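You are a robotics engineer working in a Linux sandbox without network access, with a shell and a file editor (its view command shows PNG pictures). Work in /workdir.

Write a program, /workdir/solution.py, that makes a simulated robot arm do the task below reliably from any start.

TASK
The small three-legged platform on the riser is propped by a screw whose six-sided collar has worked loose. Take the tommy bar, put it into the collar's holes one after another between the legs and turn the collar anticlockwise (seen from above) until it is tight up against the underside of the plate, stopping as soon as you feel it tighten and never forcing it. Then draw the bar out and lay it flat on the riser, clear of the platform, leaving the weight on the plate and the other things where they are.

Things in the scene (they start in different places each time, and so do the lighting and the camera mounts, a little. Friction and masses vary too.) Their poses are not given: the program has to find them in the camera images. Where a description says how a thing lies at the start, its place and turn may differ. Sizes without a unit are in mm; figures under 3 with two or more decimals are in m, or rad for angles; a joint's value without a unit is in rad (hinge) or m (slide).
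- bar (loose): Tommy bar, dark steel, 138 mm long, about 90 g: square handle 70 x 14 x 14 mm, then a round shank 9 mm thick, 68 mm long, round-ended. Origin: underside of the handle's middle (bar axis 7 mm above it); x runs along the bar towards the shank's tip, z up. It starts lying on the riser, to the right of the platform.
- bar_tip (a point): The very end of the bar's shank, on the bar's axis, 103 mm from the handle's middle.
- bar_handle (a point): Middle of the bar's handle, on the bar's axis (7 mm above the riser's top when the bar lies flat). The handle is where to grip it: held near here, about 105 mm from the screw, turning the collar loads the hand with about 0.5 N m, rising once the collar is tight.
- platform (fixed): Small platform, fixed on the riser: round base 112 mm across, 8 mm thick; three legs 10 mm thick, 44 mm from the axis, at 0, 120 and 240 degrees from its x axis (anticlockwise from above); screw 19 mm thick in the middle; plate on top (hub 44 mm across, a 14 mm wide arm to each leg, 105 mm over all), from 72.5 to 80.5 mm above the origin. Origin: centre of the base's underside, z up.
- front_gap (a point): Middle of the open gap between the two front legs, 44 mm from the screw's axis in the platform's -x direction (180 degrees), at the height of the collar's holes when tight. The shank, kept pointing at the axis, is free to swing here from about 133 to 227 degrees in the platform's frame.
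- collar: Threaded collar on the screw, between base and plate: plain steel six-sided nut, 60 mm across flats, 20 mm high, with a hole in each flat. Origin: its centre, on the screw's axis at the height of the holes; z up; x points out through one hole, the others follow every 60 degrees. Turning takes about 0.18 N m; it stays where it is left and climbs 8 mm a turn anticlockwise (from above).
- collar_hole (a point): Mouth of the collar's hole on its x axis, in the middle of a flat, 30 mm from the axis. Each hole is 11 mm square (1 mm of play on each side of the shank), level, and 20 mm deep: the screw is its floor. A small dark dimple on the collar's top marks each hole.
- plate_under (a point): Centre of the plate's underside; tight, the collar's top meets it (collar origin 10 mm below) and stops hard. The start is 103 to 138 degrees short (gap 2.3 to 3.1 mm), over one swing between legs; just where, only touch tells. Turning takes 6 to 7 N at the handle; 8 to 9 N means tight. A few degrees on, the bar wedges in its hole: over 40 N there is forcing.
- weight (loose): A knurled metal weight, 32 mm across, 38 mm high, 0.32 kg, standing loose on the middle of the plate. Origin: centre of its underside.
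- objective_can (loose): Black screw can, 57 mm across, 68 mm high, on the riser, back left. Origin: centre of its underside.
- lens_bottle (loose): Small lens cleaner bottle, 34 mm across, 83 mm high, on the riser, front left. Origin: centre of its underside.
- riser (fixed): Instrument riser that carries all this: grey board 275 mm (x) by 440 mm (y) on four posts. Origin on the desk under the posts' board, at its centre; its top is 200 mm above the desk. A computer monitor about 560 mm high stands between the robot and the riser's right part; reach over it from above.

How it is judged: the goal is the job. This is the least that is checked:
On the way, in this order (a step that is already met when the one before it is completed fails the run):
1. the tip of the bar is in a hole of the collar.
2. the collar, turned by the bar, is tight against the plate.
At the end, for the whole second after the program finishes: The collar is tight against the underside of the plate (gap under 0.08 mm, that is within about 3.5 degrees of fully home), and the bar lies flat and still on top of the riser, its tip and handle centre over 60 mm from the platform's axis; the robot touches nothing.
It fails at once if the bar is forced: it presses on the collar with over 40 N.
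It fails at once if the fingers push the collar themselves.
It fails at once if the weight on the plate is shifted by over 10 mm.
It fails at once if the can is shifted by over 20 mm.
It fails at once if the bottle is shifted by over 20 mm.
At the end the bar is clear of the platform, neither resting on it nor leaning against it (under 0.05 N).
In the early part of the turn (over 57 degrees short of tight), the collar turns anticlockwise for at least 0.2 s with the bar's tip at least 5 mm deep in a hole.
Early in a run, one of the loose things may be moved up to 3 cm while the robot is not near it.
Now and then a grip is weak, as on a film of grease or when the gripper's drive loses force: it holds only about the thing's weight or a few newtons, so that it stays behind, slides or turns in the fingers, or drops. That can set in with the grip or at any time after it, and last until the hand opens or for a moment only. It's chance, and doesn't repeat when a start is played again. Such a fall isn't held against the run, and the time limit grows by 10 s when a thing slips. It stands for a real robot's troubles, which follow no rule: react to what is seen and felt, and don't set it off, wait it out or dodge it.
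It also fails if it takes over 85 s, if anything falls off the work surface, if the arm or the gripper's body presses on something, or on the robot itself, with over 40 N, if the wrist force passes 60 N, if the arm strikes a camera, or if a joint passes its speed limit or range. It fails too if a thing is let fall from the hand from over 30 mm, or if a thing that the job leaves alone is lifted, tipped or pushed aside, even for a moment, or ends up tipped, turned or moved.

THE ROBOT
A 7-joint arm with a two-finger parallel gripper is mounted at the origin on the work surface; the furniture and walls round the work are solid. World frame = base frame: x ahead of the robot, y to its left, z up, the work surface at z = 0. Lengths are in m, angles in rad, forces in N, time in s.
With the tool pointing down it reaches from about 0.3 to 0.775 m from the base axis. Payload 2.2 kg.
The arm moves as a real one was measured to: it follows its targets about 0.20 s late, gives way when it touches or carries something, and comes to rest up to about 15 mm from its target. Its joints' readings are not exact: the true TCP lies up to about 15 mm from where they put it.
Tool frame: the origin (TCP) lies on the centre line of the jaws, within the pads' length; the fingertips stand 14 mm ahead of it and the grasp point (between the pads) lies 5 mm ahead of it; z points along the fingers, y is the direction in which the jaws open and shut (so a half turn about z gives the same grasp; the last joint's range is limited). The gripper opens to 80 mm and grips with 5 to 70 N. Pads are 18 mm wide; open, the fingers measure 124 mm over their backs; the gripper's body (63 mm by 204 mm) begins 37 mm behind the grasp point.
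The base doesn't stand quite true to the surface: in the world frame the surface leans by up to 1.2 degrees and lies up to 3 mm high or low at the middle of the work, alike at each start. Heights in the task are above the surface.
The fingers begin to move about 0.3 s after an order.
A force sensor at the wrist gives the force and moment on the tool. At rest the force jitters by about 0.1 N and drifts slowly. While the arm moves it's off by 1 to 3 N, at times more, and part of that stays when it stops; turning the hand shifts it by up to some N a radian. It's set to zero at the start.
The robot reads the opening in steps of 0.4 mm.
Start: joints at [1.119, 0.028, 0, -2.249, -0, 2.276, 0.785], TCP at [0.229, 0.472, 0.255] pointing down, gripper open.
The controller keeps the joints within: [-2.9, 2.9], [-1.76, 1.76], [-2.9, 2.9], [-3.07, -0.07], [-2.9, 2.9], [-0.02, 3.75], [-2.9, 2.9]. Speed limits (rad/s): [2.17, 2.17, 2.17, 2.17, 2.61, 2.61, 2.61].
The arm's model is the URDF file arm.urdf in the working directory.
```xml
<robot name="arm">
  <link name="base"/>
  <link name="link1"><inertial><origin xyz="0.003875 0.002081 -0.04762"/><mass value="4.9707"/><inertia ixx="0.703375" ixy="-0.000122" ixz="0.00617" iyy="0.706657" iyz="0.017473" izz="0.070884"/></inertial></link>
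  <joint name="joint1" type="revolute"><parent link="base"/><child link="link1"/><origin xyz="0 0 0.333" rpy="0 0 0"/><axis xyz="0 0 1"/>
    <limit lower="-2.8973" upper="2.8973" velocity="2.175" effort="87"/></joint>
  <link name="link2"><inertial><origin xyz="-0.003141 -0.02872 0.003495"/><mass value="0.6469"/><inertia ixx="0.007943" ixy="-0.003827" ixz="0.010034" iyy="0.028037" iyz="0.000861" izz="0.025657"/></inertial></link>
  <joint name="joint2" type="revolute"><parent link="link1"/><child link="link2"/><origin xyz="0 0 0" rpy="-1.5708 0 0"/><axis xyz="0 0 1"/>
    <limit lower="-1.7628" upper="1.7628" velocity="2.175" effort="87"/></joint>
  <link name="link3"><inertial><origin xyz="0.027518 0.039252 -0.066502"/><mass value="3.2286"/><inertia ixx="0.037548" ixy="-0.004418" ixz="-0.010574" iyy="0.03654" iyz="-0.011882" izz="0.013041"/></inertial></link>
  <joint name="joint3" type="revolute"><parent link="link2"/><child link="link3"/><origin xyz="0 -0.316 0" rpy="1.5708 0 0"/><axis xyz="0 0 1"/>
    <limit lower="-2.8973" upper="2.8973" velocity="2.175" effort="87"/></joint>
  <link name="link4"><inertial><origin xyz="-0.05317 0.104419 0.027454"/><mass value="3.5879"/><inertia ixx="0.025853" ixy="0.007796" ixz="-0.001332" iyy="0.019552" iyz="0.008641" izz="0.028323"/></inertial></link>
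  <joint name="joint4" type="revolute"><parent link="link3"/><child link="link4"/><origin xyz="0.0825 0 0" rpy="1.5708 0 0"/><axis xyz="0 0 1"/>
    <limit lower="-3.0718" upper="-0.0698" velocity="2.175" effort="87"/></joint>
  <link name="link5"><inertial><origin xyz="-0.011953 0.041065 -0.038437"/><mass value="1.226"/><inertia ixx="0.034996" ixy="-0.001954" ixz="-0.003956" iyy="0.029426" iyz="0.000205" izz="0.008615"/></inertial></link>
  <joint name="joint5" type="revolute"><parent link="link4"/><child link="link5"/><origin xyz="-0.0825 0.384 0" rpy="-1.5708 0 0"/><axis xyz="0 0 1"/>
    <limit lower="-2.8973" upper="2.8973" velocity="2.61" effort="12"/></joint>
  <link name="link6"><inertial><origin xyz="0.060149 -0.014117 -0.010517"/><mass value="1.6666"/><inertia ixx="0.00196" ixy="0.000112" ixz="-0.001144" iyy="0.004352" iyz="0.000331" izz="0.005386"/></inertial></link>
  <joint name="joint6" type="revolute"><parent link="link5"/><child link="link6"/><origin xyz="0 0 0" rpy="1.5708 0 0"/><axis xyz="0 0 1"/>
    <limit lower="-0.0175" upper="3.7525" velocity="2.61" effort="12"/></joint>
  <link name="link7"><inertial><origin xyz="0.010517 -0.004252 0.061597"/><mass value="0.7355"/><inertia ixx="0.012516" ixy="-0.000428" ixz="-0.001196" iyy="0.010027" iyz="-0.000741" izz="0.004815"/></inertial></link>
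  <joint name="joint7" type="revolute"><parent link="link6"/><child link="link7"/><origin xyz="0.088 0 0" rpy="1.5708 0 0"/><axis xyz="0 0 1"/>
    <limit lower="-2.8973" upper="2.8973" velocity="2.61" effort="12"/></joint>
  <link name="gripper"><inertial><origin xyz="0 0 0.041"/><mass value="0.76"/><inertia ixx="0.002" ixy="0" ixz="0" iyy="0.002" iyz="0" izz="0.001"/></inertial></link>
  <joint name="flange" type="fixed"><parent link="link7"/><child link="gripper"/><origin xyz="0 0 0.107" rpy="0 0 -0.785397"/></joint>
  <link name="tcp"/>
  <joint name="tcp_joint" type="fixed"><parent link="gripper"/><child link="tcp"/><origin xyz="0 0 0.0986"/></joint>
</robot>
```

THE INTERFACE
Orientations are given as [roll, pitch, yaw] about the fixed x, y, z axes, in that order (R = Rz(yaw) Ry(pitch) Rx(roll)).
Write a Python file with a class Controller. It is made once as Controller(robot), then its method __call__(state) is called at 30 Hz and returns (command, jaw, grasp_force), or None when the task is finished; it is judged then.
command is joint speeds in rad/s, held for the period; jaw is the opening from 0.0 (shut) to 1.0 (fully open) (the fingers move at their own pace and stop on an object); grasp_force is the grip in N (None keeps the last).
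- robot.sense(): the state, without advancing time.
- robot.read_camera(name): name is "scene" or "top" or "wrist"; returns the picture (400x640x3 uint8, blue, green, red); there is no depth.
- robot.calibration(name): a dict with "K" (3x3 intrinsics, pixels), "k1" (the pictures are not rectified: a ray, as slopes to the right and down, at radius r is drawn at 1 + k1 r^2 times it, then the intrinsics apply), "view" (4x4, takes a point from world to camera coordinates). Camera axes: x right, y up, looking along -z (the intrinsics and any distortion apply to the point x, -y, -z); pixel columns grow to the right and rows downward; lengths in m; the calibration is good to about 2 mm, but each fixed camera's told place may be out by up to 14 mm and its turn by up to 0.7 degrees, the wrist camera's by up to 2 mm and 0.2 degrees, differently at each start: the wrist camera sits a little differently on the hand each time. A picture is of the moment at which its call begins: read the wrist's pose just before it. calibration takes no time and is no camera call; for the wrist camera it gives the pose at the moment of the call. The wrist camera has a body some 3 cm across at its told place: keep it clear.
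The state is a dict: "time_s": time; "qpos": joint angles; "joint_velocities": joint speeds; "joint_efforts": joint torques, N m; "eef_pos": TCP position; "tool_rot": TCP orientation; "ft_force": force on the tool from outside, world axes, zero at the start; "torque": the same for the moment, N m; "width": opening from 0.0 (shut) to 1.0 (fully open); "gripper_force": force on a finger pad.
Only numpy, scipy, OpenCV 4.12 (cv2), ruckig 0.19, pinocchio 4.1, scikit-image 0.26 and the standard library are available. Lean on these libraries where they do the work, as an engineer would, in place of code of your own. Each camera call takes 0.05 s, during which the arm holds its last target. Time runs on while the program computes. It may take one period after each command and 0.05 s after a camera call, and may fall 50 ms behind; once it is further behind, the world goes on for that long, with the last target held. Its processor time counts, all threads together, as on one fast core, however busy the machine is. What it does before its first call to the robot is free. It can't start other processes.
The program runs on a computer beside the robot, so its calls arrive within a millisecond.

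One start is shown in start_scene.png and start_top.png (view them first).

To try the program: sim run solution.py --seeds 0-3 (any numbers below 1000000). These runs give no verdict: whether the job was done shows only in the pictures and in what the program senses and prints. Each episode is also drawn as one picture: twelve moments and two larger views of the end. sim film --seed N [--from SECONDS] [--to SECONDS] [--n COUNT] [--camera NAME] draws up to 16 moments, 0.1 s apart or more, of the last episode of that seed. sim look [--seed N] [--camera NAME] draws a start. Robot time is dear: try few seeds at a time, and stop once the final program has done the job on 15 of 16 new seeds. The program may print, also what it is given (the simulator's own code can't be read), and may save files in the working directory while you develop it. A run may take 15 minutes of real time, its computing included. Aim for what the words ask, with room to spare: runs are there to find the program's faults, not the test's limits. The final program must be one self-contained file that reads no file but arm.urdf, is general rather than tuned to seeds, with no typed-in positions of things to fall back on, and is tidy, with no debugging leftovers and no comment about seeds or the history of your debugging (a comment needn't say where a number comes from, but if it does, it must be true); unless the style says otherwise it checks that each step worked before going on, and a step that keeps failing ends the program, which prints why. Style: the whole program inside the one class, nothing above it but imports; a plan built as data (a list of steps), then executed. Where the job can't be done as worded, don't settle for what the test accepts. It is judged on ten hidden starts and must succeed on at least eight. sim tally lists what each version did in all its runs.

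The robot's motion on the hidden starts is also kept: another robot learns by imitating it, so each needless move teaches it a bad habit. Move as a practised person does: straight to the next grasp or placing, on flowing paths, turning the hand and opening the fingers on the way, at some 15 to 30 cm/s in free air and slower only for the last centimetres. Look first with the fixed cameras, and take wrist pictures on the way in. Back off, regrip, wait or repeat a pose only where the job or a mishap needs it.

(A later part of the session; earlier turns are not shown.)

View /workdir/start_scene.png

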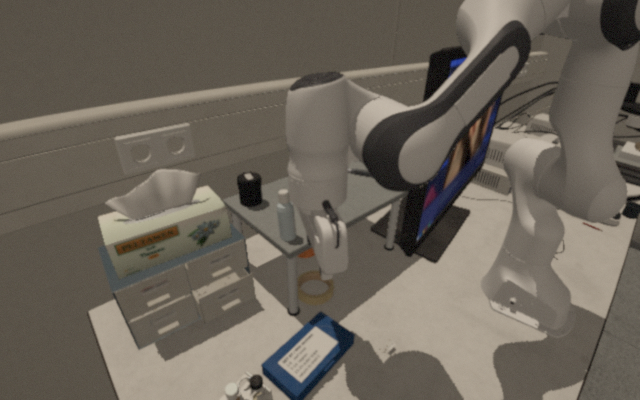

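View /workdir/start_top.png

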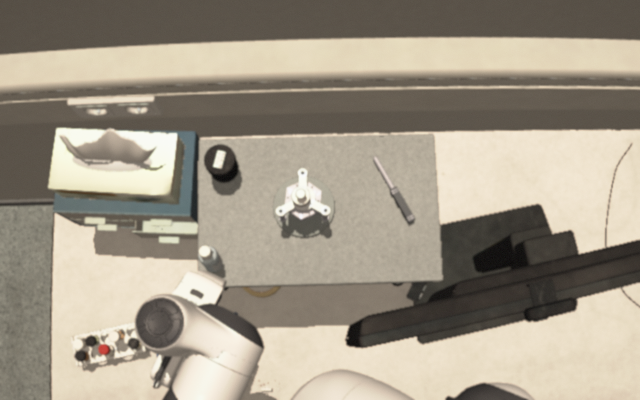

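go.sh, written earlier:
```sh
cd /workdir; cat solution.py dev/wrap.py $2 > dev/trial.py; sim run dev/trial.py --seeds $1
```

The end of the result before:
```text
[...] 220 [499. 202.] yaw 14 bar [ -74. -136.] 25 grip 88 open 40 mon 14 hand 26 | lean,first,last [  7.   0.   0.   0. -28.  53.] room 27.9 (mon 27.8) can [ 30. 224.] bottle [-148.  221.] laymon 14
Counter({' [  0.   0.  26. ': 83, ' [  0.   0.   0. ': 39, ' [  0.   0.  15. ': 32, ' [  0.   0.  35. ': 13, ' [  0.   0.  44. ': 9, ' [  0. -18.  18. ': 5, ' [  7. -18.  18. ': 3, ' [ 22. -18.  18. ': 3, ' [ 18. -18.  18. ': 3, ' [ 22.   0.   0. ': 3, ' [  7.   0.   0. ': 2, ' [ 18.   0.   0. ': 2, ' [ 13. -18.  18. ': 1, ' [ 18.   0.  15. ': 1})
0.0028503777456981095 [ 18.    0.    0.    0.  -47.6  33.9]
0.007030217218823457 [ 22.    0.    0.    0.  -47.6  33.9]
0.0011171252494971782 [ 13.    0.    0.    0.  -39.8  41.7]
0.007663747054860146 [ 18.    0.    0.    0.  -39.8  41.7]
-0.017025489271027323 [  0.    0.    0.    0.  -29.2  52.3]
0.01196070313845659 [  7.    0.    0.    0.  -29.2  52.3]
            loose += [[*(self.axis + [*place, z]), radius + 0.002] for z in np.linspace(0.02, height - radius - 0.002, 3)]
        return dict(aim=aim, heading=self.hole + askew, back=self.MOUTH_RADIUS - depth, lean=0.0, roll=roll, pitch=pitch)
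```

```bash
cd /workdir && cat > dev/e66.py <<'E'
from dev.ed import Ed
e=Ed()
e.between("        slack = self.SHANK_HALF","    def _at_hole",'''        steepest = self.rake + np.radians(3)
        slack = self.SHANK_HALF + 2 * self.HOLE_PLAY - self.SHANK_HALF / np.cos(steepest)
        return max(self.MOUTH_RADIUS - self.SHANK_HALF - slack / np.sin(steepest), self.TIP_IN)

''')
e.rep('''            loose += [[*(self.axis + [*place, height - 0.002] + point), 0.003] for point in rim]
            loose += [[*(self.axis + [*place, z]), radius + 0.002] for z in np.linspace(0.02, height - radius - 0.002, 3)]
''','''            core = np.linspace(0.02, height - radius - 0.002, 3)
            loose += [[*(self.axis + [*place, height - 0.002] + point), 0.003] for point in rim]
            loose += [[*(self.axis + [*place, z]), radius + 0.002] for z in core]
''')
e.rep('''        return dict(aim=aim, heading=self.hole + askew, back=self.MOUTH_RADIUS - depth, lean=0.0, roll=roll, pitch=pitch)''','''        back = self.MOUTH_RADIUS - depth
        return dict(aim=aim, heading=self.hole + askew, back=back, lean=0.0, roll=roll, pitch=pitch)''')
e.save()
E
python -m dev.e66; cat > dev/a78.py <<'E'
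import pickle,numpy as np,pinocchio as pin
from solution import Controller as C
np.set_printoptions(precision=2,suppress=True,linewidth=220)
c=C(None);c.top_axis=np.array([.504,.33,.2]);c.cal=np.r_[np.zeros(15),c.top_axis,0,0];c.duct=.599-.504;c.monitor=np.array([.213,.211])-c.axis[:2],np.array([.11,-.99]);c.goal=dict(hold=c._hold_at(.015))
for rake,roll,lean in ((0,0,0),(7,0,0),(13,0,0),(18,0,0),(22,0,0),(22,0,15),(22,-18,18)):
    c.rake,c.roll,c.lean,c.lean_from=np.radians([rake,roll,lean,-20]);print(rake,roll,lean,'depth %.1f'%(30-1e3*c.tip_in))
    for h in (-42,-20,0,20,44):
        P=c._pose({**c.goal,**c._at_hole(np.radians(h),c.tip_in)})
        for _ in range(3): c._monitor_room(P)
        B=np.array([[*c.data.oMi[j].act(np.array(at,float)),r] for j,at,r in c.ARM_BALLS]);k=(B[:,0]+B[:,3]).argmax()
        F=c._balls()[0]
        print('   ',h,'maxx %.3f z %.2f ball %d'%(B[k,0]+B[k,3],B[k,2],k),'hand-platform %.1f duct %.0f'%(1e3*c._hand_room(P,.014,F[:-1]),1e3*c._hand_room(P,.014,F[-1:])),c.posture)
E
python -m dev.a78
```

```text
0 0 0 depth 17.0
    -42 maxx 0.514 z 0.34 ball 8 hand-platform 10.1 duct 79 [-1.24 -1.56  1.27 -1.9   1.46  1.29  1.5 ]
    -20 maxx 0.470 z 0.34 ball 8 hand-platform 10.1 duct 95 [-1.17 -1.56  1.26 -2.03  1.42  1.3   1.05]
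    0 maxx 0.450 z 0.41 ball 5 hand-platform 10.1 duct 104 [-1.15 -1.57  1.25 -2.13  1.39  1.3   0.63]
    20 maxx 0.470 z 0.34 ball 7 hand-platform 10.1 duct 101 [-1.17 -1.57  1.25 -2.18  1.38  1.31  0.2 ]
    44 maxx 0.518 z 0.34 ball 7 hand-platform 10.1 duct 74 [-1.25 -1.56  1.25 -2.18  1.37  1.32 -0.3 ]
7 0 0 depth 15.6
    -42 maxx 0.520 z 0.34 ball 8 hand-platform 5.7 duct 67 [-1.31 -1.55  1.24 -1.88  1.53  1.17  1.48]
    -20 maxx 0.478 z 0.34 ball 8 hand-platform 5.7 duct 84 [-1.26 -1.55  1.23 -1.97  1.45  1.14  1.03]
    0 maxx 0.467 z 0.41 ball 5 hand-platform 5.7 duct 93 [-1.24 -1.56  1.22 -2.03  1.38  1.15  0.61]
    20 maxx 0.478 z 0.34 ball 7 hand-platform 5.7 duct 91 [-1.26 -1.56  1.22 -2.07  1.31  1.17  0.2 ]
    44 maxx 0.525 z 0.34 ball 7 hand-platform 5.7 duct 64 [-1.31 -1.55  1.23 -2.08  1.27  1.23 -0.29]
13 0 0 depth 11.1
    -42 maxx 0.524 z 0.35 ball 8 hand-platform 3.4 duct 60 [-1.36 -1.54  1.22 -1.86  1.59  1.07  1.48]
    -20 maxx 0.483 z 0.42 ball 5 hand-platform 3.4 duct 79 [-1.33 -1.55  1.21 -1.92  1.48  1.02  1.03]
    0 maxx 0.479 z 0.42 ball 5 hand-platform 3.4 duct 87 [-1.32 -1.55  1.2  -1.95  1.36  1.02  0.6 ]
    20 maxx 0.483 z 0.42 ball 5 hand-platform 3.4 duct 85 [-1.33 -1.55  1.21 -1.98  1.26  1.06  0.18]
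    44 maxx 0.528 z 0.35 ball 7 hand-platform 3.4 duct 56 [-1.36 -1.54  1.23 -1.99  1.19  1.15 -0.29]
18 0 0 depth 9.2
    -42 maxx 0.529 z 0.36 ball 8 hand-platform 1.6 duct 52 [-1.4  -1.54  1.21 -1.84  1.65  0.98  1.48]
    -20 maxx 0.495 z 0.42 ball 5 hand-platform 1.6 duct 73 [-1.39 -1.54  1.19 -1.86  1.5   0.92  1.02]
    0 maxx 0.491 z 0.42 ball 5 hand-platform 1.6 duct 80 [-1.39 -1.54  1.19 -1.88  1.35  0.91  0.59]
    20 maxx 0.495 z 0.42 ball 5 hand-platform 1.6 duct 79 [-1.39 -1.54  1.2  -1.89  1.23  0.97  0.17]
    44 maxx 0.533 z 0.36 ball 7 hand-platform 1.6 duct 49 [-1.4  -1.54  1.22 -1.91  1.13  1.09 -0.29]
22 0 0 depth 8.1
    -42 maxx 0.533 z 0.36 ball 8 hand-platform 0.7 duct 46 [-1.44 -1.53  1.2  -1.83  1.69  0.91  1.48]
    -20 maxx 0.505 z 0.43 ball 5 hand-platform 0.7 duct 67 [-1.45 -1.53  1.19 -1.82  1.52  0.84  1.02]
    0 maxx 0.502 z 0.43 ball 5 hand-platform 0.7 duct 75 [-1.45 -1.53  1.19 -1.82  1.35  0.83  0.59]
    20 maxx 0.505 z 0.43 ball 5 hand-platform 0.7 duct 73 [-1.45 -1.53  1.2  -1.82  1.2   0.9   0.17]
    44 maxx 0.537 z 0.36 ball 7 hand-platform 0.7 duct 42 [-1.44 -1.53  1.22 -1.84  1.08  1.04 -0.3 ]
22 0 15 depth 8.1
    -42 maxx 0.533 z 0.36 ball 8 hand-platform 0.7 duct 46 [-1.44 -1.53  1.2  -1.83  1.69  0.91  1.48]
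    -20 maxx 0.505 z 0.43 ball 5 hand-platform 0.7 duct 67 [-1.45 -1.53  1.19 -1.82  1.52  0.84  1.02]
    0 maxx 0.501 z 0.42 ball 5 hand-platform 1.0 duct 75 [-1.45 -1.53  1.2  -1.75  1.27  0.85  0.58]
    20 maxx 0.492 z 0.38 ball 7 hand-platform 3.3 duct 83 [-1.37 -1.54  1.23 -1.78  1.02  1.03  0.17]
    44 maxx 0.526 z 0.38 ball 7 hand-platform 3.5 duct 63 [-1.29 -1.55  1.26 -1.92  0.96  1.28 -0.27]
22 -18 18 depth 8.1
    -42 maxx 0.520 z 0.38 ball 8 hand-platform 3.3 duct 70 [-1.27 -1.55  1.23 -2.12  1.87  1.14  1.49]
    -20 maxx 0.491 z 0.38 ball 8 hand-platform 3.3 duct 78 [-1.35 -1.54  1.2  -2.09  1.76  0.92  1.06]
    0 maxx 0.501 z 0.42 ball 5 hand-platform 1.6 duct 74 [-1.44 -1.53  1.18 -1.93  1.5   0.81  0.61]
    20 maxx 0.505 z 0.43 ball 5 hand-platform 0.7 duct 73 [-1.45 -1.53  1.2  -1.82  1.21  0.89  0.17]
    44 maxx 0.537 z 0.36 ball 7 hand-platform 0.7 duct 42 [-1.44 -1.53  1.22 -1.84  1.08  1.04 -0.3 ]
```

```bash
cd /workdir && cat > dev/a79.py <<'E'
import pickle,sys,numpy as np
from solution import Controller as C
np.set_printoptions(precision=0,suppress=True,linewidth=220)
R=[]
for f,cal,bar,loose,mon,duct in pickle.load(open('dev/starts2.pkl','rb')):
    c=C(None);c.cal=cal.copy();c.loose=loose;c.bar=bar
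    c.cal[15:17]=.5*(np.array([.213,.211])-mon[0])+.5*np.array([.599-duct,.211-mon[0][1]])
    c.monitor=np.array([.213,.211])-c.axis[:2],np.array([np.sin(.11),-np.cos(.11)]);c.duct=.599-c.axis[0]
    try: c.goal,op=c._choose_place(c.bar);c._choose_swing()
    except Exception: continue
    r=[];l=[]
    for h in np.linspace(c.first_heading,c.last_heading,9):
        c.hole=h;P=c._pose({**c.goal,**c._hanging(.02,c.SAG)});c._monitor_room(P);r.append(c._monitor_room(P));l.append(c._hand_room(P,.032,c._balls()[1]))
    R.append((*np.degrees([c.rake,c.roll,c.lean]),*(1e3*np.array(r)),*(1e3*np.array(l))))
R=np.array(R)
for k in np.unique(R[:,:3].round(),axis=0):
    S=R[(R[:,:3].round()==k).all(1)];print(k,len(S),'median',np.median(S[:,3:12],0),'min',S[:,3:12].min(0),'loose',S[:,12:].min(0))
S=R[R[:,0]==0];print([(t,(S[:,3:12]<t).mean().round(2),(S[:,12:]<t).mean().round(2)) for t in (0,-5,-10,-20)])
E
python -m dev.a79
```

```text
[  0. -18.  18.] 5 median [44. 30. 23. 20. 20. 18. 14.  4.  4.] min [32. 21. 17. 16. 16. 12.  4. -1. -4.] loose [-2. 11. 13. 12.  9. 11. 19. 33. 48.]
[0. 0. 0.] 39 median [96. 80. 63. 45. 29. 18.  9. 10. 19.] min [70. 49. 29. 11. -1. -2. -6. -3.  1.] loose [-3. -3. -3. -3.  5. 12. 24. 39. 55.]
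[ 0.  0. 15.] 32 median [92. 77. 63. 50. 37. 30. 25. 18.  6.] min [63. 53. 48. 36. 25. 17. 12.  7. -0.] loose [-3. -3. -3. -4. -1.  8. 19. 29. 40.]
[ 0.  0. 26.] 83 median [80. 66. 51. 37. 31. 32. 33. 25.  8.] min [44. 37. 31. 19. 13.  3.  0.  2.  2.] loose [-3. -3. -4. -5.  2.  7. 15. 21. 36.]
[ 0.  0. 35.] 13 median [58. 43. 35. 36. 44. 50. 46. 30. 10.] min [47. 33. 19. 16.  8. 10. 19. 21.  7.] loose [ -7.  -9. -10.  -1.   9.  13.  18.  35.  57.]
[ 0.  0. 44.] 9 median [48. 32. 23. 31. 45. 50. 46. 27.  5.] min [26. 13. 16.  9.  3.  8. 16. 15. -4.] loose [14.  9.  1.  0. 16. 16. 20. 16. 33.]
[  7. -18.  18.] 3 median [56. 39. 23. 14. 10.  9.  6. -1. -7.] min [ 26.  16.  12.  12.  10.   4.  -5. -10. -14.] loose [-5.  7. 15. 13. 10. 11. 19. 28. 43.]
[7. 0. 0.] 2 median [ 31.  10.  -7. -17. -16. -10.   1.  15.  25.] min [ 30.   9. -10. -22. -22. -16.  -6.   8.  25.] loose [ 35.  49.  67.  88. 110. 128. 144. 159. 164.]
[ 13. -18.  18.] 1 median [51. 34. 23. 19. 18. 18. 13.  5.  1.] min [51. 34. 23. 19. 18. 18. 13.  5.  1.] loose [-6.  6. 19. 19. 17. 14. 13. 25. 41.]
[ 18. -18.  18.] 3 median [39. 28. 27. 26. 20. 10.  4. -1.  4.] min [33. 23. 15. 13. 12.  9.  1. -4. -6.] loose [-2.  1.  6.  5.  3.  5.  7. 13. 25.]
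[18.  0.  0.] 2 median [126. 108.  89.  71.  53.  37.  24.  16.  15.] min [100.  84.  68.  53.  39.  27.  18.  13.  15.] loose [10.  8.  1. -3. -3. -3.  1. 22. 38.]
[18.  0. 15.] 1 median [179. 165. 149. 133. 124. 119. 114. 107.  95.] min [179. 165. 149. 133. 124. 119. 114. 107.  95.] loose [  9.  13.  14.  13.   8.   0. -10. -20. -11.]
[ 22. -18.  18.] 3 median [60. 45. 31. 28. 28. 27. 21.  9.  0.] min [55. 39. 30. 20. 16. 14. 12.  6. -7.] loose [-14.  -9.   6.  10.   8.   6.   6.  11.  24.]
[22.  0.  0.] 3 median [182. 161. 141. 119.  99.  78.  60.  45.  36.] min [135. 114.  92.  71.  52.  36.  26.  24.  32.] loose [-20. -19. -21. -16. -12. -16. -13. -15. -15.]
[(0, np.float64(0.01), np.float64(0.12)), (-5, np.float64(0.0), np.float64(0.0)), (-10, np.float64(0.0), np.float64(0.0)), (-20, np.float64(0.0), np.float64(0.0))]
```

```bash
cd /workdir && cat > dev/e67.py <<'E'
from dev.ed import Ed
e=Ed()
e.rep('''held lightly, until the hole bears it."""
''','''held lightly, until the hole bears it.

        A raked bar has no room to hang, so it is drawn out, as is one that is no longer well in the hole.
        """
''')
e.rep("if self._depth() + slid > 0.004:","if self._depth() + slid > 0.004 and not self.rake:")
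e.rep("if self._depth() + slid < 0.01:","if self._depth() + slid < 0.01 or self.rake:")
e.rep('''            return "left in the hole"
''','''            return "lost" if self.rake else "left in the hole"
''')
e.save()
E
python -m dev.e67; sh dev/go.sh 3017
```

```text
seed 3017: ran (30.81 s, 0.23 s of it while the program computed)
  peaks (forces smoothed over 0.04 s; joint_speed as a share of its limit): {'wrist_N': 10.68, 'joint_speed': 0.76}
  printed:
       see_bar 3.5 True [ -38.6 -245.6    7.5] 21.9 room 152
       see_bar 4.2 True [ -20.8 -256.5    7.2] 21.8 room 168
       see_bar 29.5 True [ -21.1 -256.4    7.3] 21.8 room 168
    Done: the collar is tight after 120 degrees and the bar is laid down.
    0.0_survey(0) 0.1_set_out(0) 3.4_reach(0) 5.8_grip(0) 6.0_carry(0) 8.9_insert(0) 10.0_turn(0) 13.0_withdraw(53) 13.6_change_hole(53) 14.7_insert(53) 15.9_turn(53) 19.3_withdraw(112) 20.0_change_hole(112) 21.1_insert(112) 22.2_turn(112) 24.4_withdraw(121) 25.0_lay_down(120) 29.4_check_end(120) 29.5_check_end(120)
    shifts 6.5:0.01,-0.05 7.8:0.03,0.13 8.3:0.03,0.25 10.0:0.02,0.00 13.0:-0.05,0.11 13.6:0.03,0.00 14.5:0.03,-0.00 15.9:0.03,-0.44 19.3:-0.03,0.27 20.0:0.02,0.04 20.8:0.03,0.05 22.2:0.03,-0.38 24.4:0.02,-0.15 25.0:0.05,-0.20
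    collar 2.6:0[-16.3,-15.1] 2.8:-16[0.4,-0.5] 3.0:-16[0.2,0.4] 6.5:-15[] 7.8:-15[0.0,-0.8] 8.3:-16[] 10.0:*-16[] 13.0:*-24[1.6,1.7] 13.6:*-22[-0.0] 14.5:-22[] 15.9:*-22[] 19.3:*-24[0.4,0.4] 20.0:*-23[-0.1] 20.8:-23[] 22.2:*-23[] 24.4:*-12[-2.5] 25.0:*-15[-0.3]
    hold [88.  -0.3  9.3  0.4  0. ] cal [ -0.2  -0.4   1.   -0.4  -1.   -1.4   0.6  -0.6   1.4  -0.6  -0.4  -1.5   0.8  -0.5   0.3  -2.6   5.1  -0.7 -12.   -4.6] [503.4 316.6 199.3]
    innov 2.6:3/39.4 2.8:3/1.3 3.0:3/1.9 7.8:2/11.6 10.0:1/5.8 13.0:1/5.0 13.6:1/0.8 15.9:1/0.9 19.3:1/0.6 20.0:1/0.8 22.2:1/0.2 24.4:2/2.4 25.0:1/1.6
    swing [ 22.    0.    0.    0.  -45.3  36.2] loose {'can': array([-116.3,   19.7]), 'bottle': array([-164.7,   97.7])} monitor [219.7 209.6] [  7.2 -99.7]
    saved 38
seed 3017 drawn, picture: /workdir/pics/film_74_3017.png
1 run
```

View /workdir/pics/film_74_3017.png

```bash
cd /workdir && cat dev/show.py; sim tally | tail -2; python -m dev.show 38 8 26; cat > dev/a80.py <<'E'
import pickle,sys,numpy as np,cv2
from dev.arm import plot
from solution import Controller as C
n=int(sys.argv[1]);log,pics,(wm,ta)=pickle.load(open('dev/runs/%03d.pkl'%n,'rb'));c=C(None);c.top_axis=ta
R=[];prev='';zero=None
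for l in log:
    t=l['st']['time_s']
    if l['step']=='_insert' and prev!='_insert': t0=t;zero=None
    prev=l['step']
    if l['step'] not in('_insert','_turn','_withdraw'): continue
    if zero is None:
        if t>t0+.28: zero=l['load']
        continue
    T=l['tip'];x=T[:3,0];lv=np.hypot(*x[:2]);d=(.03-(l['axis']-T[:3,3])[:2]@x[:2]/lv)/lv;m=T[:3,3]-x*d
    f,M=(l['load']-zero).reshape(2,3);u=np.r_[x[:2]/lv,0];v=np.array([-u[1],u[0],0]);H=c._hand(l['st']['qpos'],l['cal']);Mm=M-np.cross(m-H.translation,f)
    R.append((t,d*1e3,(m[2]-l['axis'][2]-.06)*1e3,np.degrees(-np.arcsin(x[2])),f@u,f@v,f[2],Mm@v,Mm[2]))
R=np.array(R);plot(R[:,0],[('depth, mouth z-60',np.clip(R[:,1:3],-3,20)),('rake',R[:,3]),('F along, left, up',R[:,4:7]),('M pitch,yaw about mouth',R[:,7:9])],H=220)
P=[p for p in pics if p['name']=='wrist' and p['step'] in('_carry','_insert','_turn','_withdraw','_change_hole')][1:7]
cv2.imwrite('dev/w.png',np.vstack([np.hstack([cv2.resize(p['im'],(480,300)) for p in P[i:i+3]]) for i in (0,3)]))
E
cp dev/t.png dev/t2.png; python -m dev.a80 38
```

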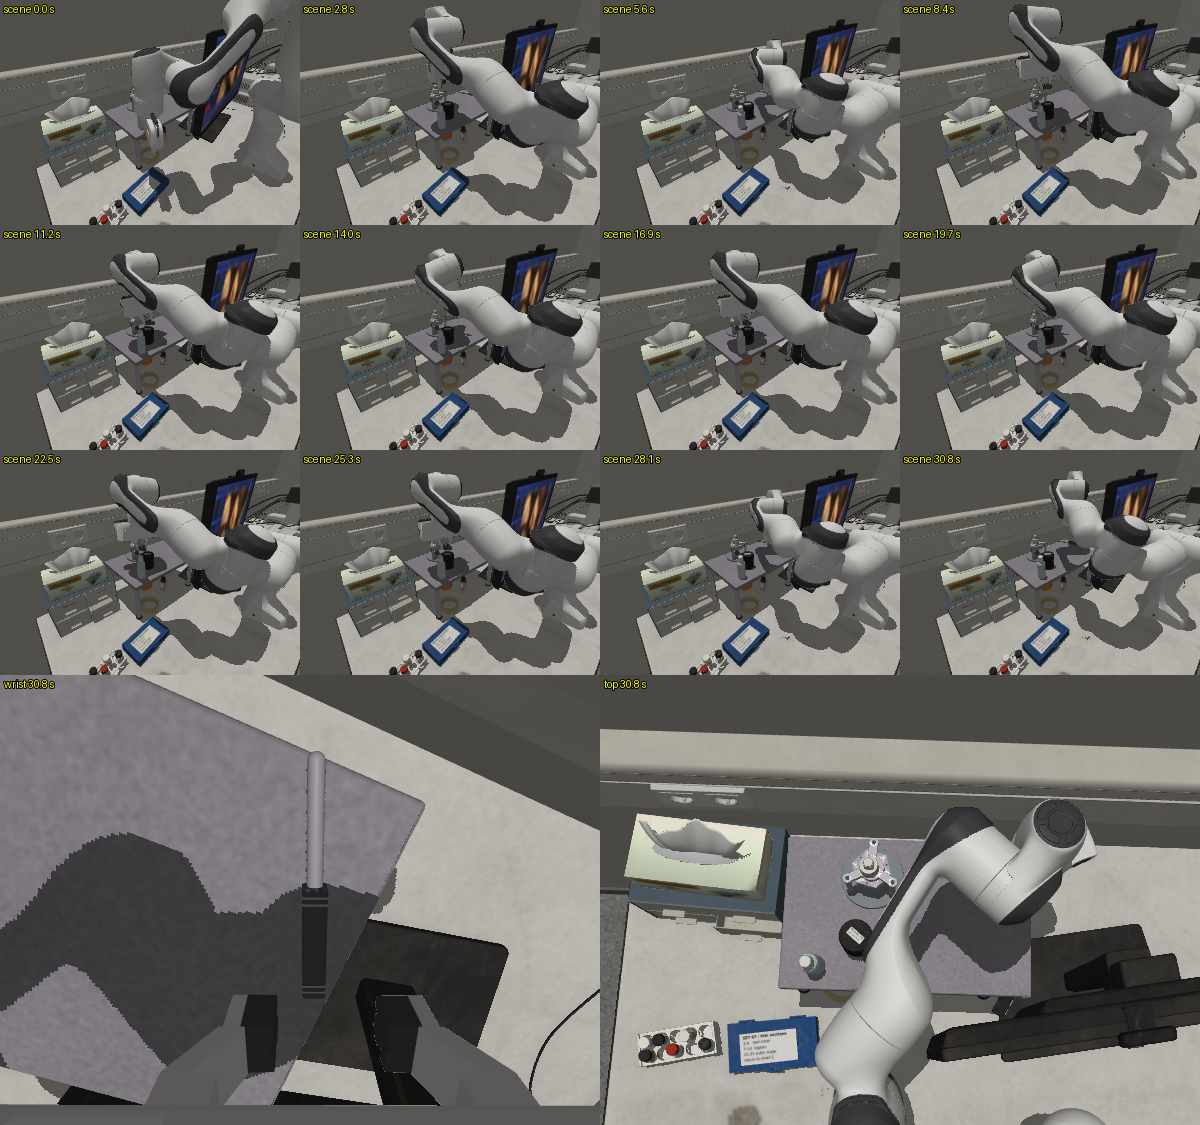

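```text
from dev.col import *
import sys
def load(n): return pickle.load(open('dev/runs/%03d.pkl'%int(n),'rb'))
if __name__=='__main__':
    log,pics,_=load(sys.argv[1])
    if len(sys.argv)>2: log=[l for l in log if float(sys.argv[2])<=l['st']['time_s']<=float(sys.argv[3])]
    g=lambda k:np.array([l['st'][k] for l in log]);G=lambda k:np.array([l[k] for l in log]);t=g('time_s')
    T=np.array([l['turn'] or [np.nan]*8 for l in log]);tip=G('tip');d=G('axis')-tip[:,:3,3];ax=tip[:,:3,0]
    rel=np.c_[(d[:,:2]*ax[:,:2]).sum(1),d[:,0]*ax[:,1]-d[:,1]*ax[:,0],-d[:,2]-.061].clip(-.008,.042)*1e3
    rows=[('speed',np.linalg.norm(np.gradient(g('eef_pos'),t,axis=0),axis=1)),('tip back,side,up',rel),('F',g('ft_force')),('M',g('torque')),('width,grip',np.c_[(g('width')*80).clip(0,20),g('gripper_force')/5]),('clr',[clr(l['st']['qpos']+l['cal'][:7]).min() for l in log])]
    if np.isfinite(T).any(): rows+=[('cmdF,F,wedge/.011,lead deg,ease',np.c_[T[:,3:5],T[:,5]/.011,np.degrees(T[:,2]-T[:,1]),np.degrees(T[:,7])]),('bearing,rate',np.degrees(T[:,[1,6]]))]
    plot(t,rows,H=175)
    W=[p for p in pics if p['name']=='wrist'];ims=[]
    for p in W[:24]:
        im=cv2.resize(np.uint8(255*(p['im']/255)**.7),None,fx=.75,fy=.75,interpolation=cv2.INTER_AREA);cv2.putText(im,'%d %.1f %s'%(len(ims),p['st']['time_s'],p['step']),(5,290),0,.6,(0,0,255));ims.append(im)
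    ims+=[ims[0]*0]*(-len(ims)%4);cv2.imwrite('dev/w.png',np.vstack([np.hstack(ims[i:i+4]) for i in range(0,len(ims),4)]))
version 28, dev/trial.py: 1 runs, on seeds 3017; peak wrist force 11 N, highest fall 0 mm, largest shift of a thing to be left alone 0 mm
The program as it stands hasn't run.
```

View /workdir/dev/t.png

View /workdir/dev/w.png

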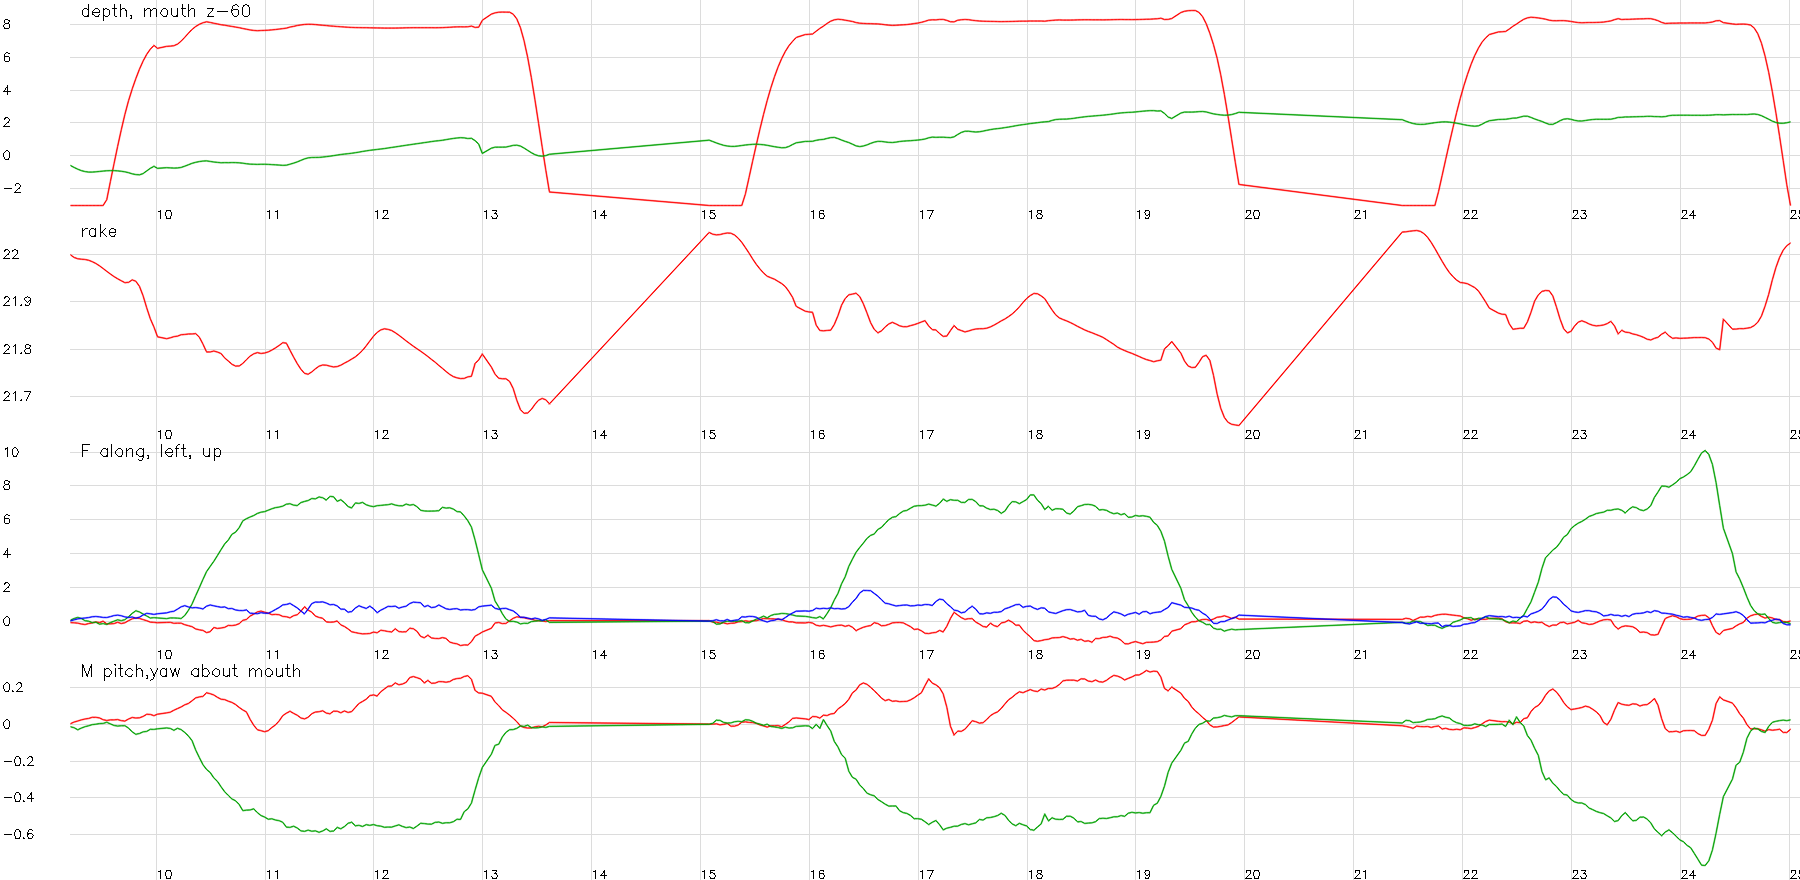

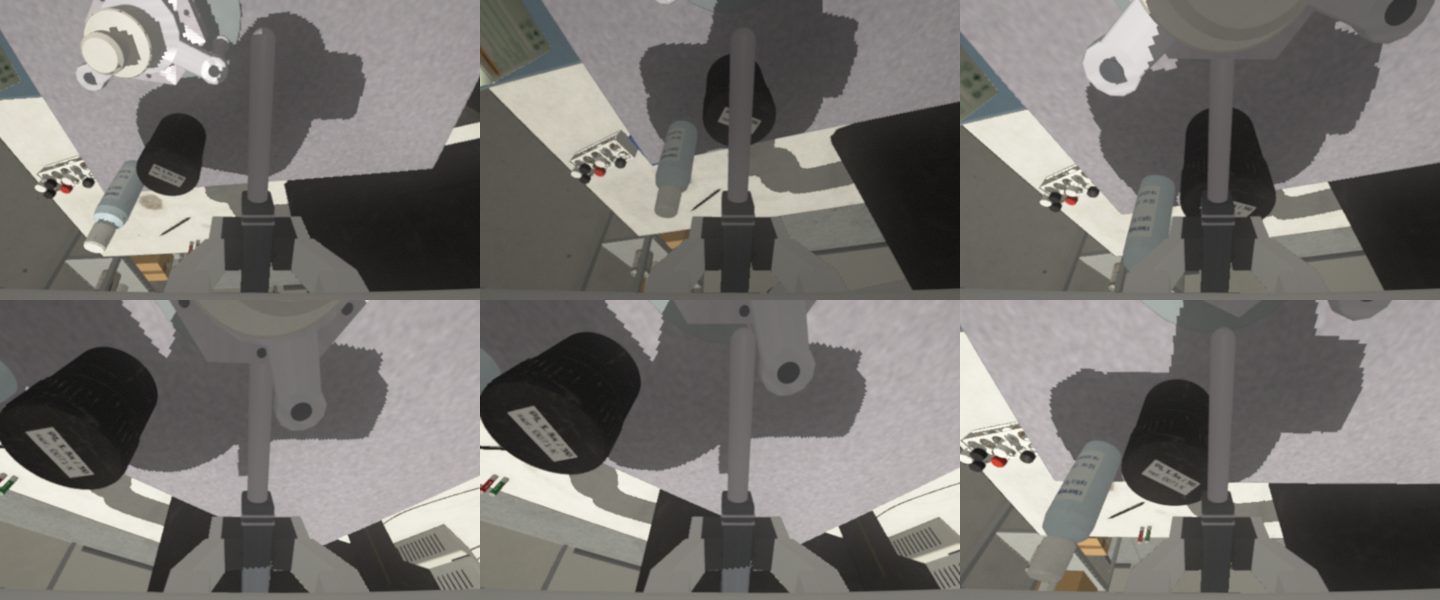

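```bash
cd /workdir && sh dev/go.sh 3014,232 | grep -v "shifts\|innov\|see_bar"; sim tally | tail -2; python -m dev.a70 39 40
```

```text
seed 3014: ran (46.67 s, 0.23 s of it while the program computed)
  peaks (forces smoothed over 0.04 s; joint_speed as a share of its limit): {'wrist_N': 10.2, 'joint_speed': 0.74}
  printed:
    turn: the fingers have lost their hold on the handle; recovering.
    hang_up: the bar is loose in the fingers, outside the hole; recovering.
    carry: the bar has left the fingers; recovering.
    Done: the collar is tight after 110 degrees and the bar is laid down.
    0.0_survey(0) 0.2_set_out(0) 3.4_reach(0) 6.2_grip(0) 7.1_carry(0) 9.2_insert(0) 10.4_turn(0) 12.5_withdraw(20) 13.1_change_hole(20) 14.2_insert(20) 15.3_turn(20) 18.7_withdraw(79) 19.5_change_hole(78) 20.6_insert(78) 21.7_turn(78) 25.1_hang_up(127) 25.6_lay_down(110) 29.3_reach(110) 30.6_grip(110) 31.6_carry(110) 32.0_let_go(110) 32.5_search(110) 33.6_approach(110) 33.6_reach(110) 35.3_grip(110) 36.0_carry(110) 38.1_insert(110) 39.3_turn(111) 40.8_withdraw(110) 41.5_lay_down(110) 45.2_check_end(110) 45.3_check_end(110)
    collar 2.6:0[28.5,28.8] 2.8:29[-0.3,0.1] 3.0:29[-0.3,-0.8,-0.3] 3.2:28[-0.1,-0.1,-0.1] 7.6:28[] 8.1:28[-0.0,0.2,2.3] 8.7:28[-0.0] 10.4:*28[0.2,1.0] 12.5:*-6[-5.9,-5.6,-6.0] 13.1:*-12[-0.2] 14.0:-12[] 15.3:*-12[-0.6,-0.5,0.4] 18.7:*-6[-6.7,-6.8,-6.8] 19.4:*-13[-0.1] 20.3:-13[] 21.7:*-13[-0.4,0.1,0.6] 25.1:*-25[-17.3] 36.4:18[] 37.0:18[-0.8,11.0,-0.7] 37.6:17[0.0] 39.3:*17[0.8] 40.8:*20[-2.7] 41.5:*17[]
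    hold [88.3 -0.5 10.8  1.1  0. ] cal [  0.5  -0.8   0.9   0.4  -1.4   1.2   1.5   1.4   1.8  -0.2  -0.6  -0.1  -0.    0.4   0.7  -0.3 -23.8   1.8  -3.2  -4.9] [486.2 202.2 201.8]
    swing [  7.    0.    0.    0.  -27.6  53.9] loose {'can': array([ 11.1, 177.4]), 'bottle': array([-100.2,  214. ])} monitor [214.3 213. ] [ 14.1 -99. ]
    saved 40
seed 232: ran (30.97 s, 0.24 s of it while the program computed)
  peaks (forces smoothed over 0.04 s; joint_speed as a share of its limit): {'wrist_N': 9.84, 'joint_speed': 0.74}
  printed:
    Done: the collar is tight after 128 degrees and the bar is laid down.
    0.0_survey(0) 0.2_set_out(0) 3.4_reach(0) 5.8_grip(0) 6.1_carry(0) 8.8_insert(0) 9.9_turn(0) 12.3_withdraw(32) 12.9_change_hole(32) 14.2_insert(32) 15.3_turn(33) 18.6_withdraw(95) 19.2_change_hole(95) 20.5_insert(95) 21.6_turn(96) 24.8_withdraw(128) 25.4_lay_down(128) 29.6_check_end(128) 29.6_check_end(128)
    collar 2.6:0[2.6,3.4] 2.8:3[] 3.0:3[] 6.6:3[] 7.7:3[] 8.2:3[] 9.9:*3[] 12.3:*-23[-2.1] 12.9:*-25[0.2] 13.9:-25[] 15.3:*-25[0.6] 18.6:*-23[0.5] 19.2:*-22[0.7] 20.2:-22[] 21.6:*-22[0.2] 24.8:*14[-2.7] 25.4:*11[-0.2]
    hold [87.6 -0.3 10.1  0.2  0. ] cal [ 0.1  0.4  0.6 -0.8 -0.5 -0.1  0.8 -0.4 -0.5 -0.6 -2.5 -0.6  0.   0.1  0.4 10.3  0.3  0.4 11.2  7.7] [484.4 329.7 200.4]
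    swing [ 22.  -18.   18.  -20.  -24.   37.1] loose {'can': array([48.8, 96. ]), 'bottle': array([-93.7,  78. ])} monitor [215.5 210.7] [ 10.3 -99.5]
    saved 39
seed 232 drawn, picture: /workdir/pics/film_76_232.png
seed 3014 drawn, picture: /workdir/pics/film_76_3014.png
2 run
version 28, dev/trial.py: 3 runs, on seeds 232,3014,3017; peak wrist force 11 N, highest fall 0 mm, largest shift of a thing to be left alone 0 mm
The program as it stands hasn't run.
39 34N@11.1_turn 32N@17.2_turn 20N@23.6_turn
40 19N@10.8_turn 17N@17.0_turn 34N@24.9_turn 19N@41.2_withdraw
```

```bash
cd /workdir && python -m dev.show 40 20 42
```

View /workdir/dev/t.png

View /workdir/pics/film_76_3014.png

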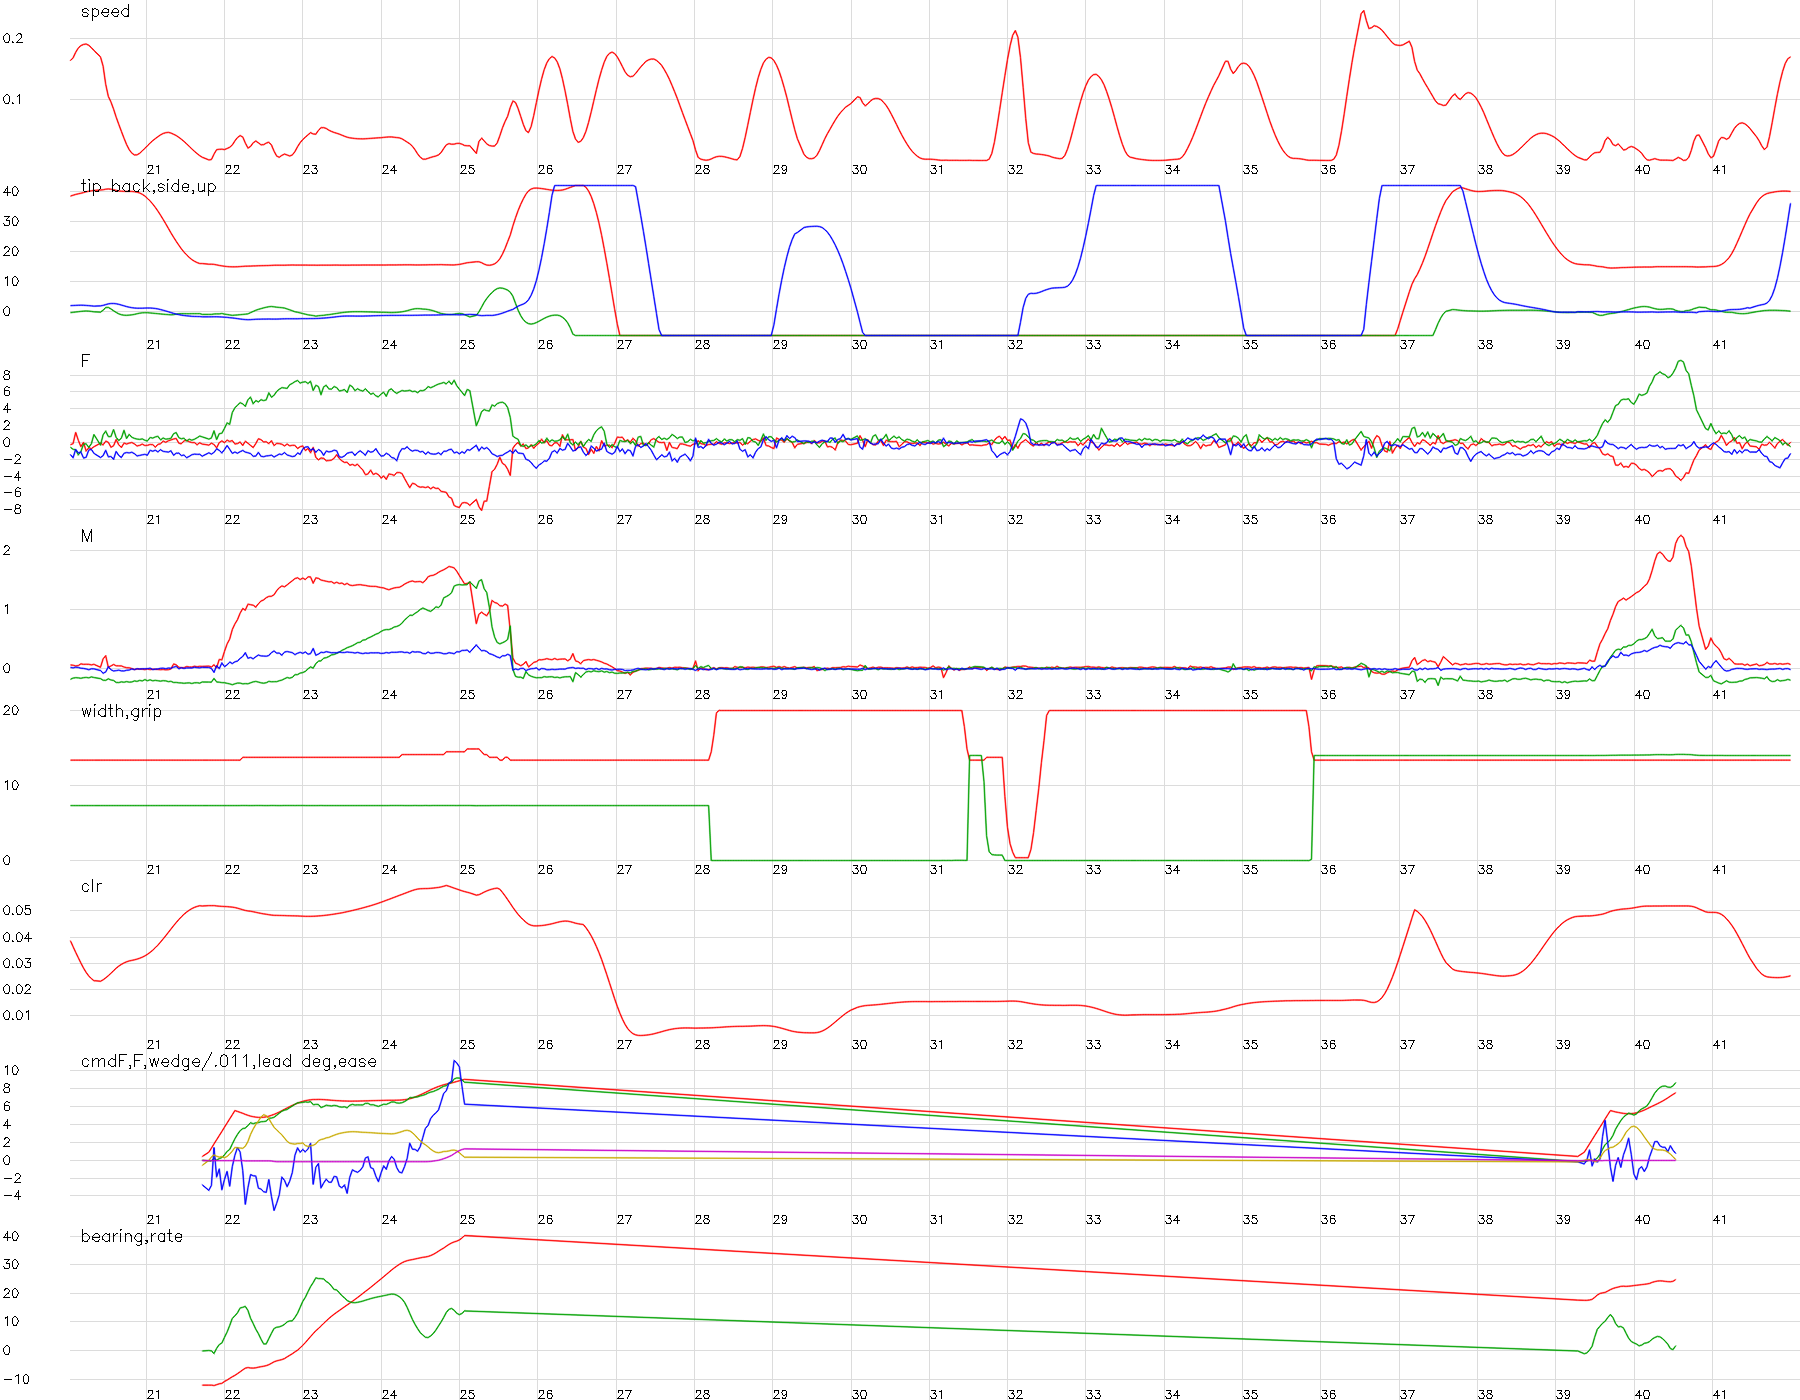

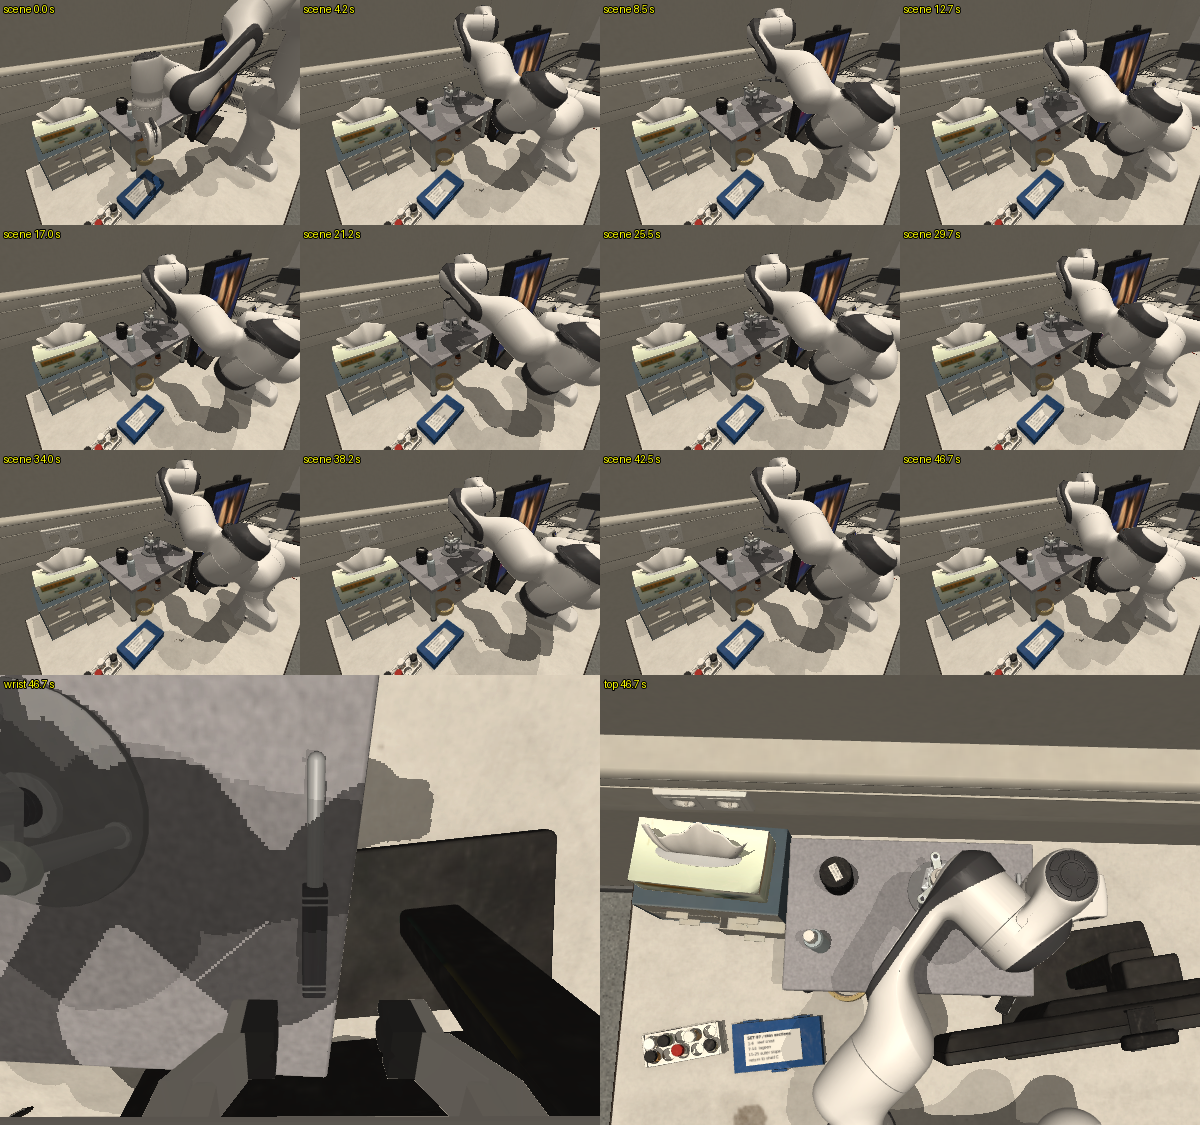

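```bash
cd /workdir && cat > dev/a81.py <<'E'
import pickle,sys,glob,cv2,numpy as np,pinocchio as pin
from solution import Controller as C
np.set_printoptions(precision=0,suppress=True,linewidth=220)
for n in range(20,41):
    log,pics,_=pickle.load(open('dev/runs/%03d.pkl'%n,'rb'))
    g=np.array([l['st']['gripper_force'] for l in log if l['step'] in('_carry','_insert','_turn','_withdraw','_change_hole')])
    if len(g): print(n,np.percentile(g,[0,1,50,100]),end=' | ')
print()
cal0=pickle.load(open(glob.glob('dev/probe_*.pkl')[0],'rb'))['top'][1]
R=[]
for f,cal,bar,loose,mon,duct in pickle.load(open('dev/starts2.pkl','rb')):
    c=C(None);c.cal=cal.copy();c.loose=loose;c.bar=bar
    v=c.View(cv2.imread(f,0).astype(np.float32),cal0['K'],cal0['k1'],pin.SE3(np.diag([1.,-1,-1,1])@cal0['view']))
    im,_,tw=c._plan_view(v,np.array([.56+mon[0][0]+c.axis[0]-.213,.06+mon[0][1]+c.axis[1]-.211,.2]),(.02,.05),.001);p=np.median(im,axis=1);edge=tw(20,np.gradient(p).argmin())[1]-c.axis[1]
    c.cal[15:17]=.5*(np.array([.213,.211])-mon[0])+.5*np.array([.599-duct,.211-mon[0][1]])
    c.monitor=np.array([.213,.211])-c.axis[:2],np.array([np.sin(.11),-np.cos(.11)]);c.duct=.599-c.axis[0]
    gr,op=c._choose_place(c.bar);pl,_=c._choose_place(c.bar,gr['hold'])
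    mid=pl['aim']-c.axis-(.103-gr['hold'][0])*c._ahead(pl['heading'])
    R.append((f,1e3*np.array([edge+c.axis[1],bar[0][1]+c.axis[1],mid[1]-bar[0][1],mid[1]-edge,mid[1]-.035*np.sin(pl['heading'])-edge]),np.degrees([bar[1],pl['heading']])))
A=np.array([r[1] for r in R]);print(np.percentile(A,[0,5,50,95,100],axis=0))
for r in sorted(R,key=lambda r:r[1][2])[:12]: print(*r)
E
python -m dev.a81
```

```text
20 [70. 70. 70. 70.] | 21 [70. 70. 70. 71.] | 22 [ 7. 70. 70. 71.] | 23 [70. 70. 70. 70.] | 24 [70. 70. 70. 71.] | 25 [70. 70. 70. 71.] | 26 [70. 70. 70. 71.] | 27 [70. 70. 70. 71.] | 29 [ 3. 17. 70. 71.] | 30 [70. 70. 70. 71.] | 31 [70. 70. 70. 71.] | 32 [70. 70. 70. 71.] | 33 [20. 20. 70. 72.] | 34 [70. 70. 70. 71.] | 35 [70. 70. 70. 71.] | 36 [70. 70. 70. 71.] | 38 [70. 70. 70. 71.] | 39 [70. 70. 70. 71.] | 40 [ 4. 34. 37. 71.] | 
[[ 16.  55. -19. -36. -56.]
 [ 23.  66.  -8.  34.  14.]
 [ 32. 103.   0.  68.  51.]
 [ 49. 141.   0. 107.  92.]
 [110. 159.  15. 122. 105.]]
pics/look_2.png [ 40. 100. -19.  41.  26.] [25. 25.]
dev/looks/231.png [ 39. 103. -14.  49.  40.] [15. 15.]
dev/looks/291.png [ 29. 125. -14.  81.  72.] [15. 15.]
dev/looks/359.png [ 39.  96. -14.  43.  34.] [15. 15.]
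dev/looks/355.png [ 41. 108. -13.  54.  37.] [30. 30.]
pics/look_10.png [ 46. 104. -12.  46.  22.] [35. 43.]
dev/looks/228.png [ 24. 109.  -8.  77.  68.] [15. 15.]
dev/looks/251.png [27. 93. -8. 58. 49.] [15. 15.]
dev/looks/260.png [25. 90. -8. 57. 48.] [15. 15.]
dev/looks/296.png [ 19. 131.  -8. 104.  95.] [15. 15.]
dev/looks/230.png [ 31. 129.  -8.  90.  78.] [20. 20.]
dev/looks/344.png [ 29. 141.  -8. 104.  92.] [20. 20.]
```

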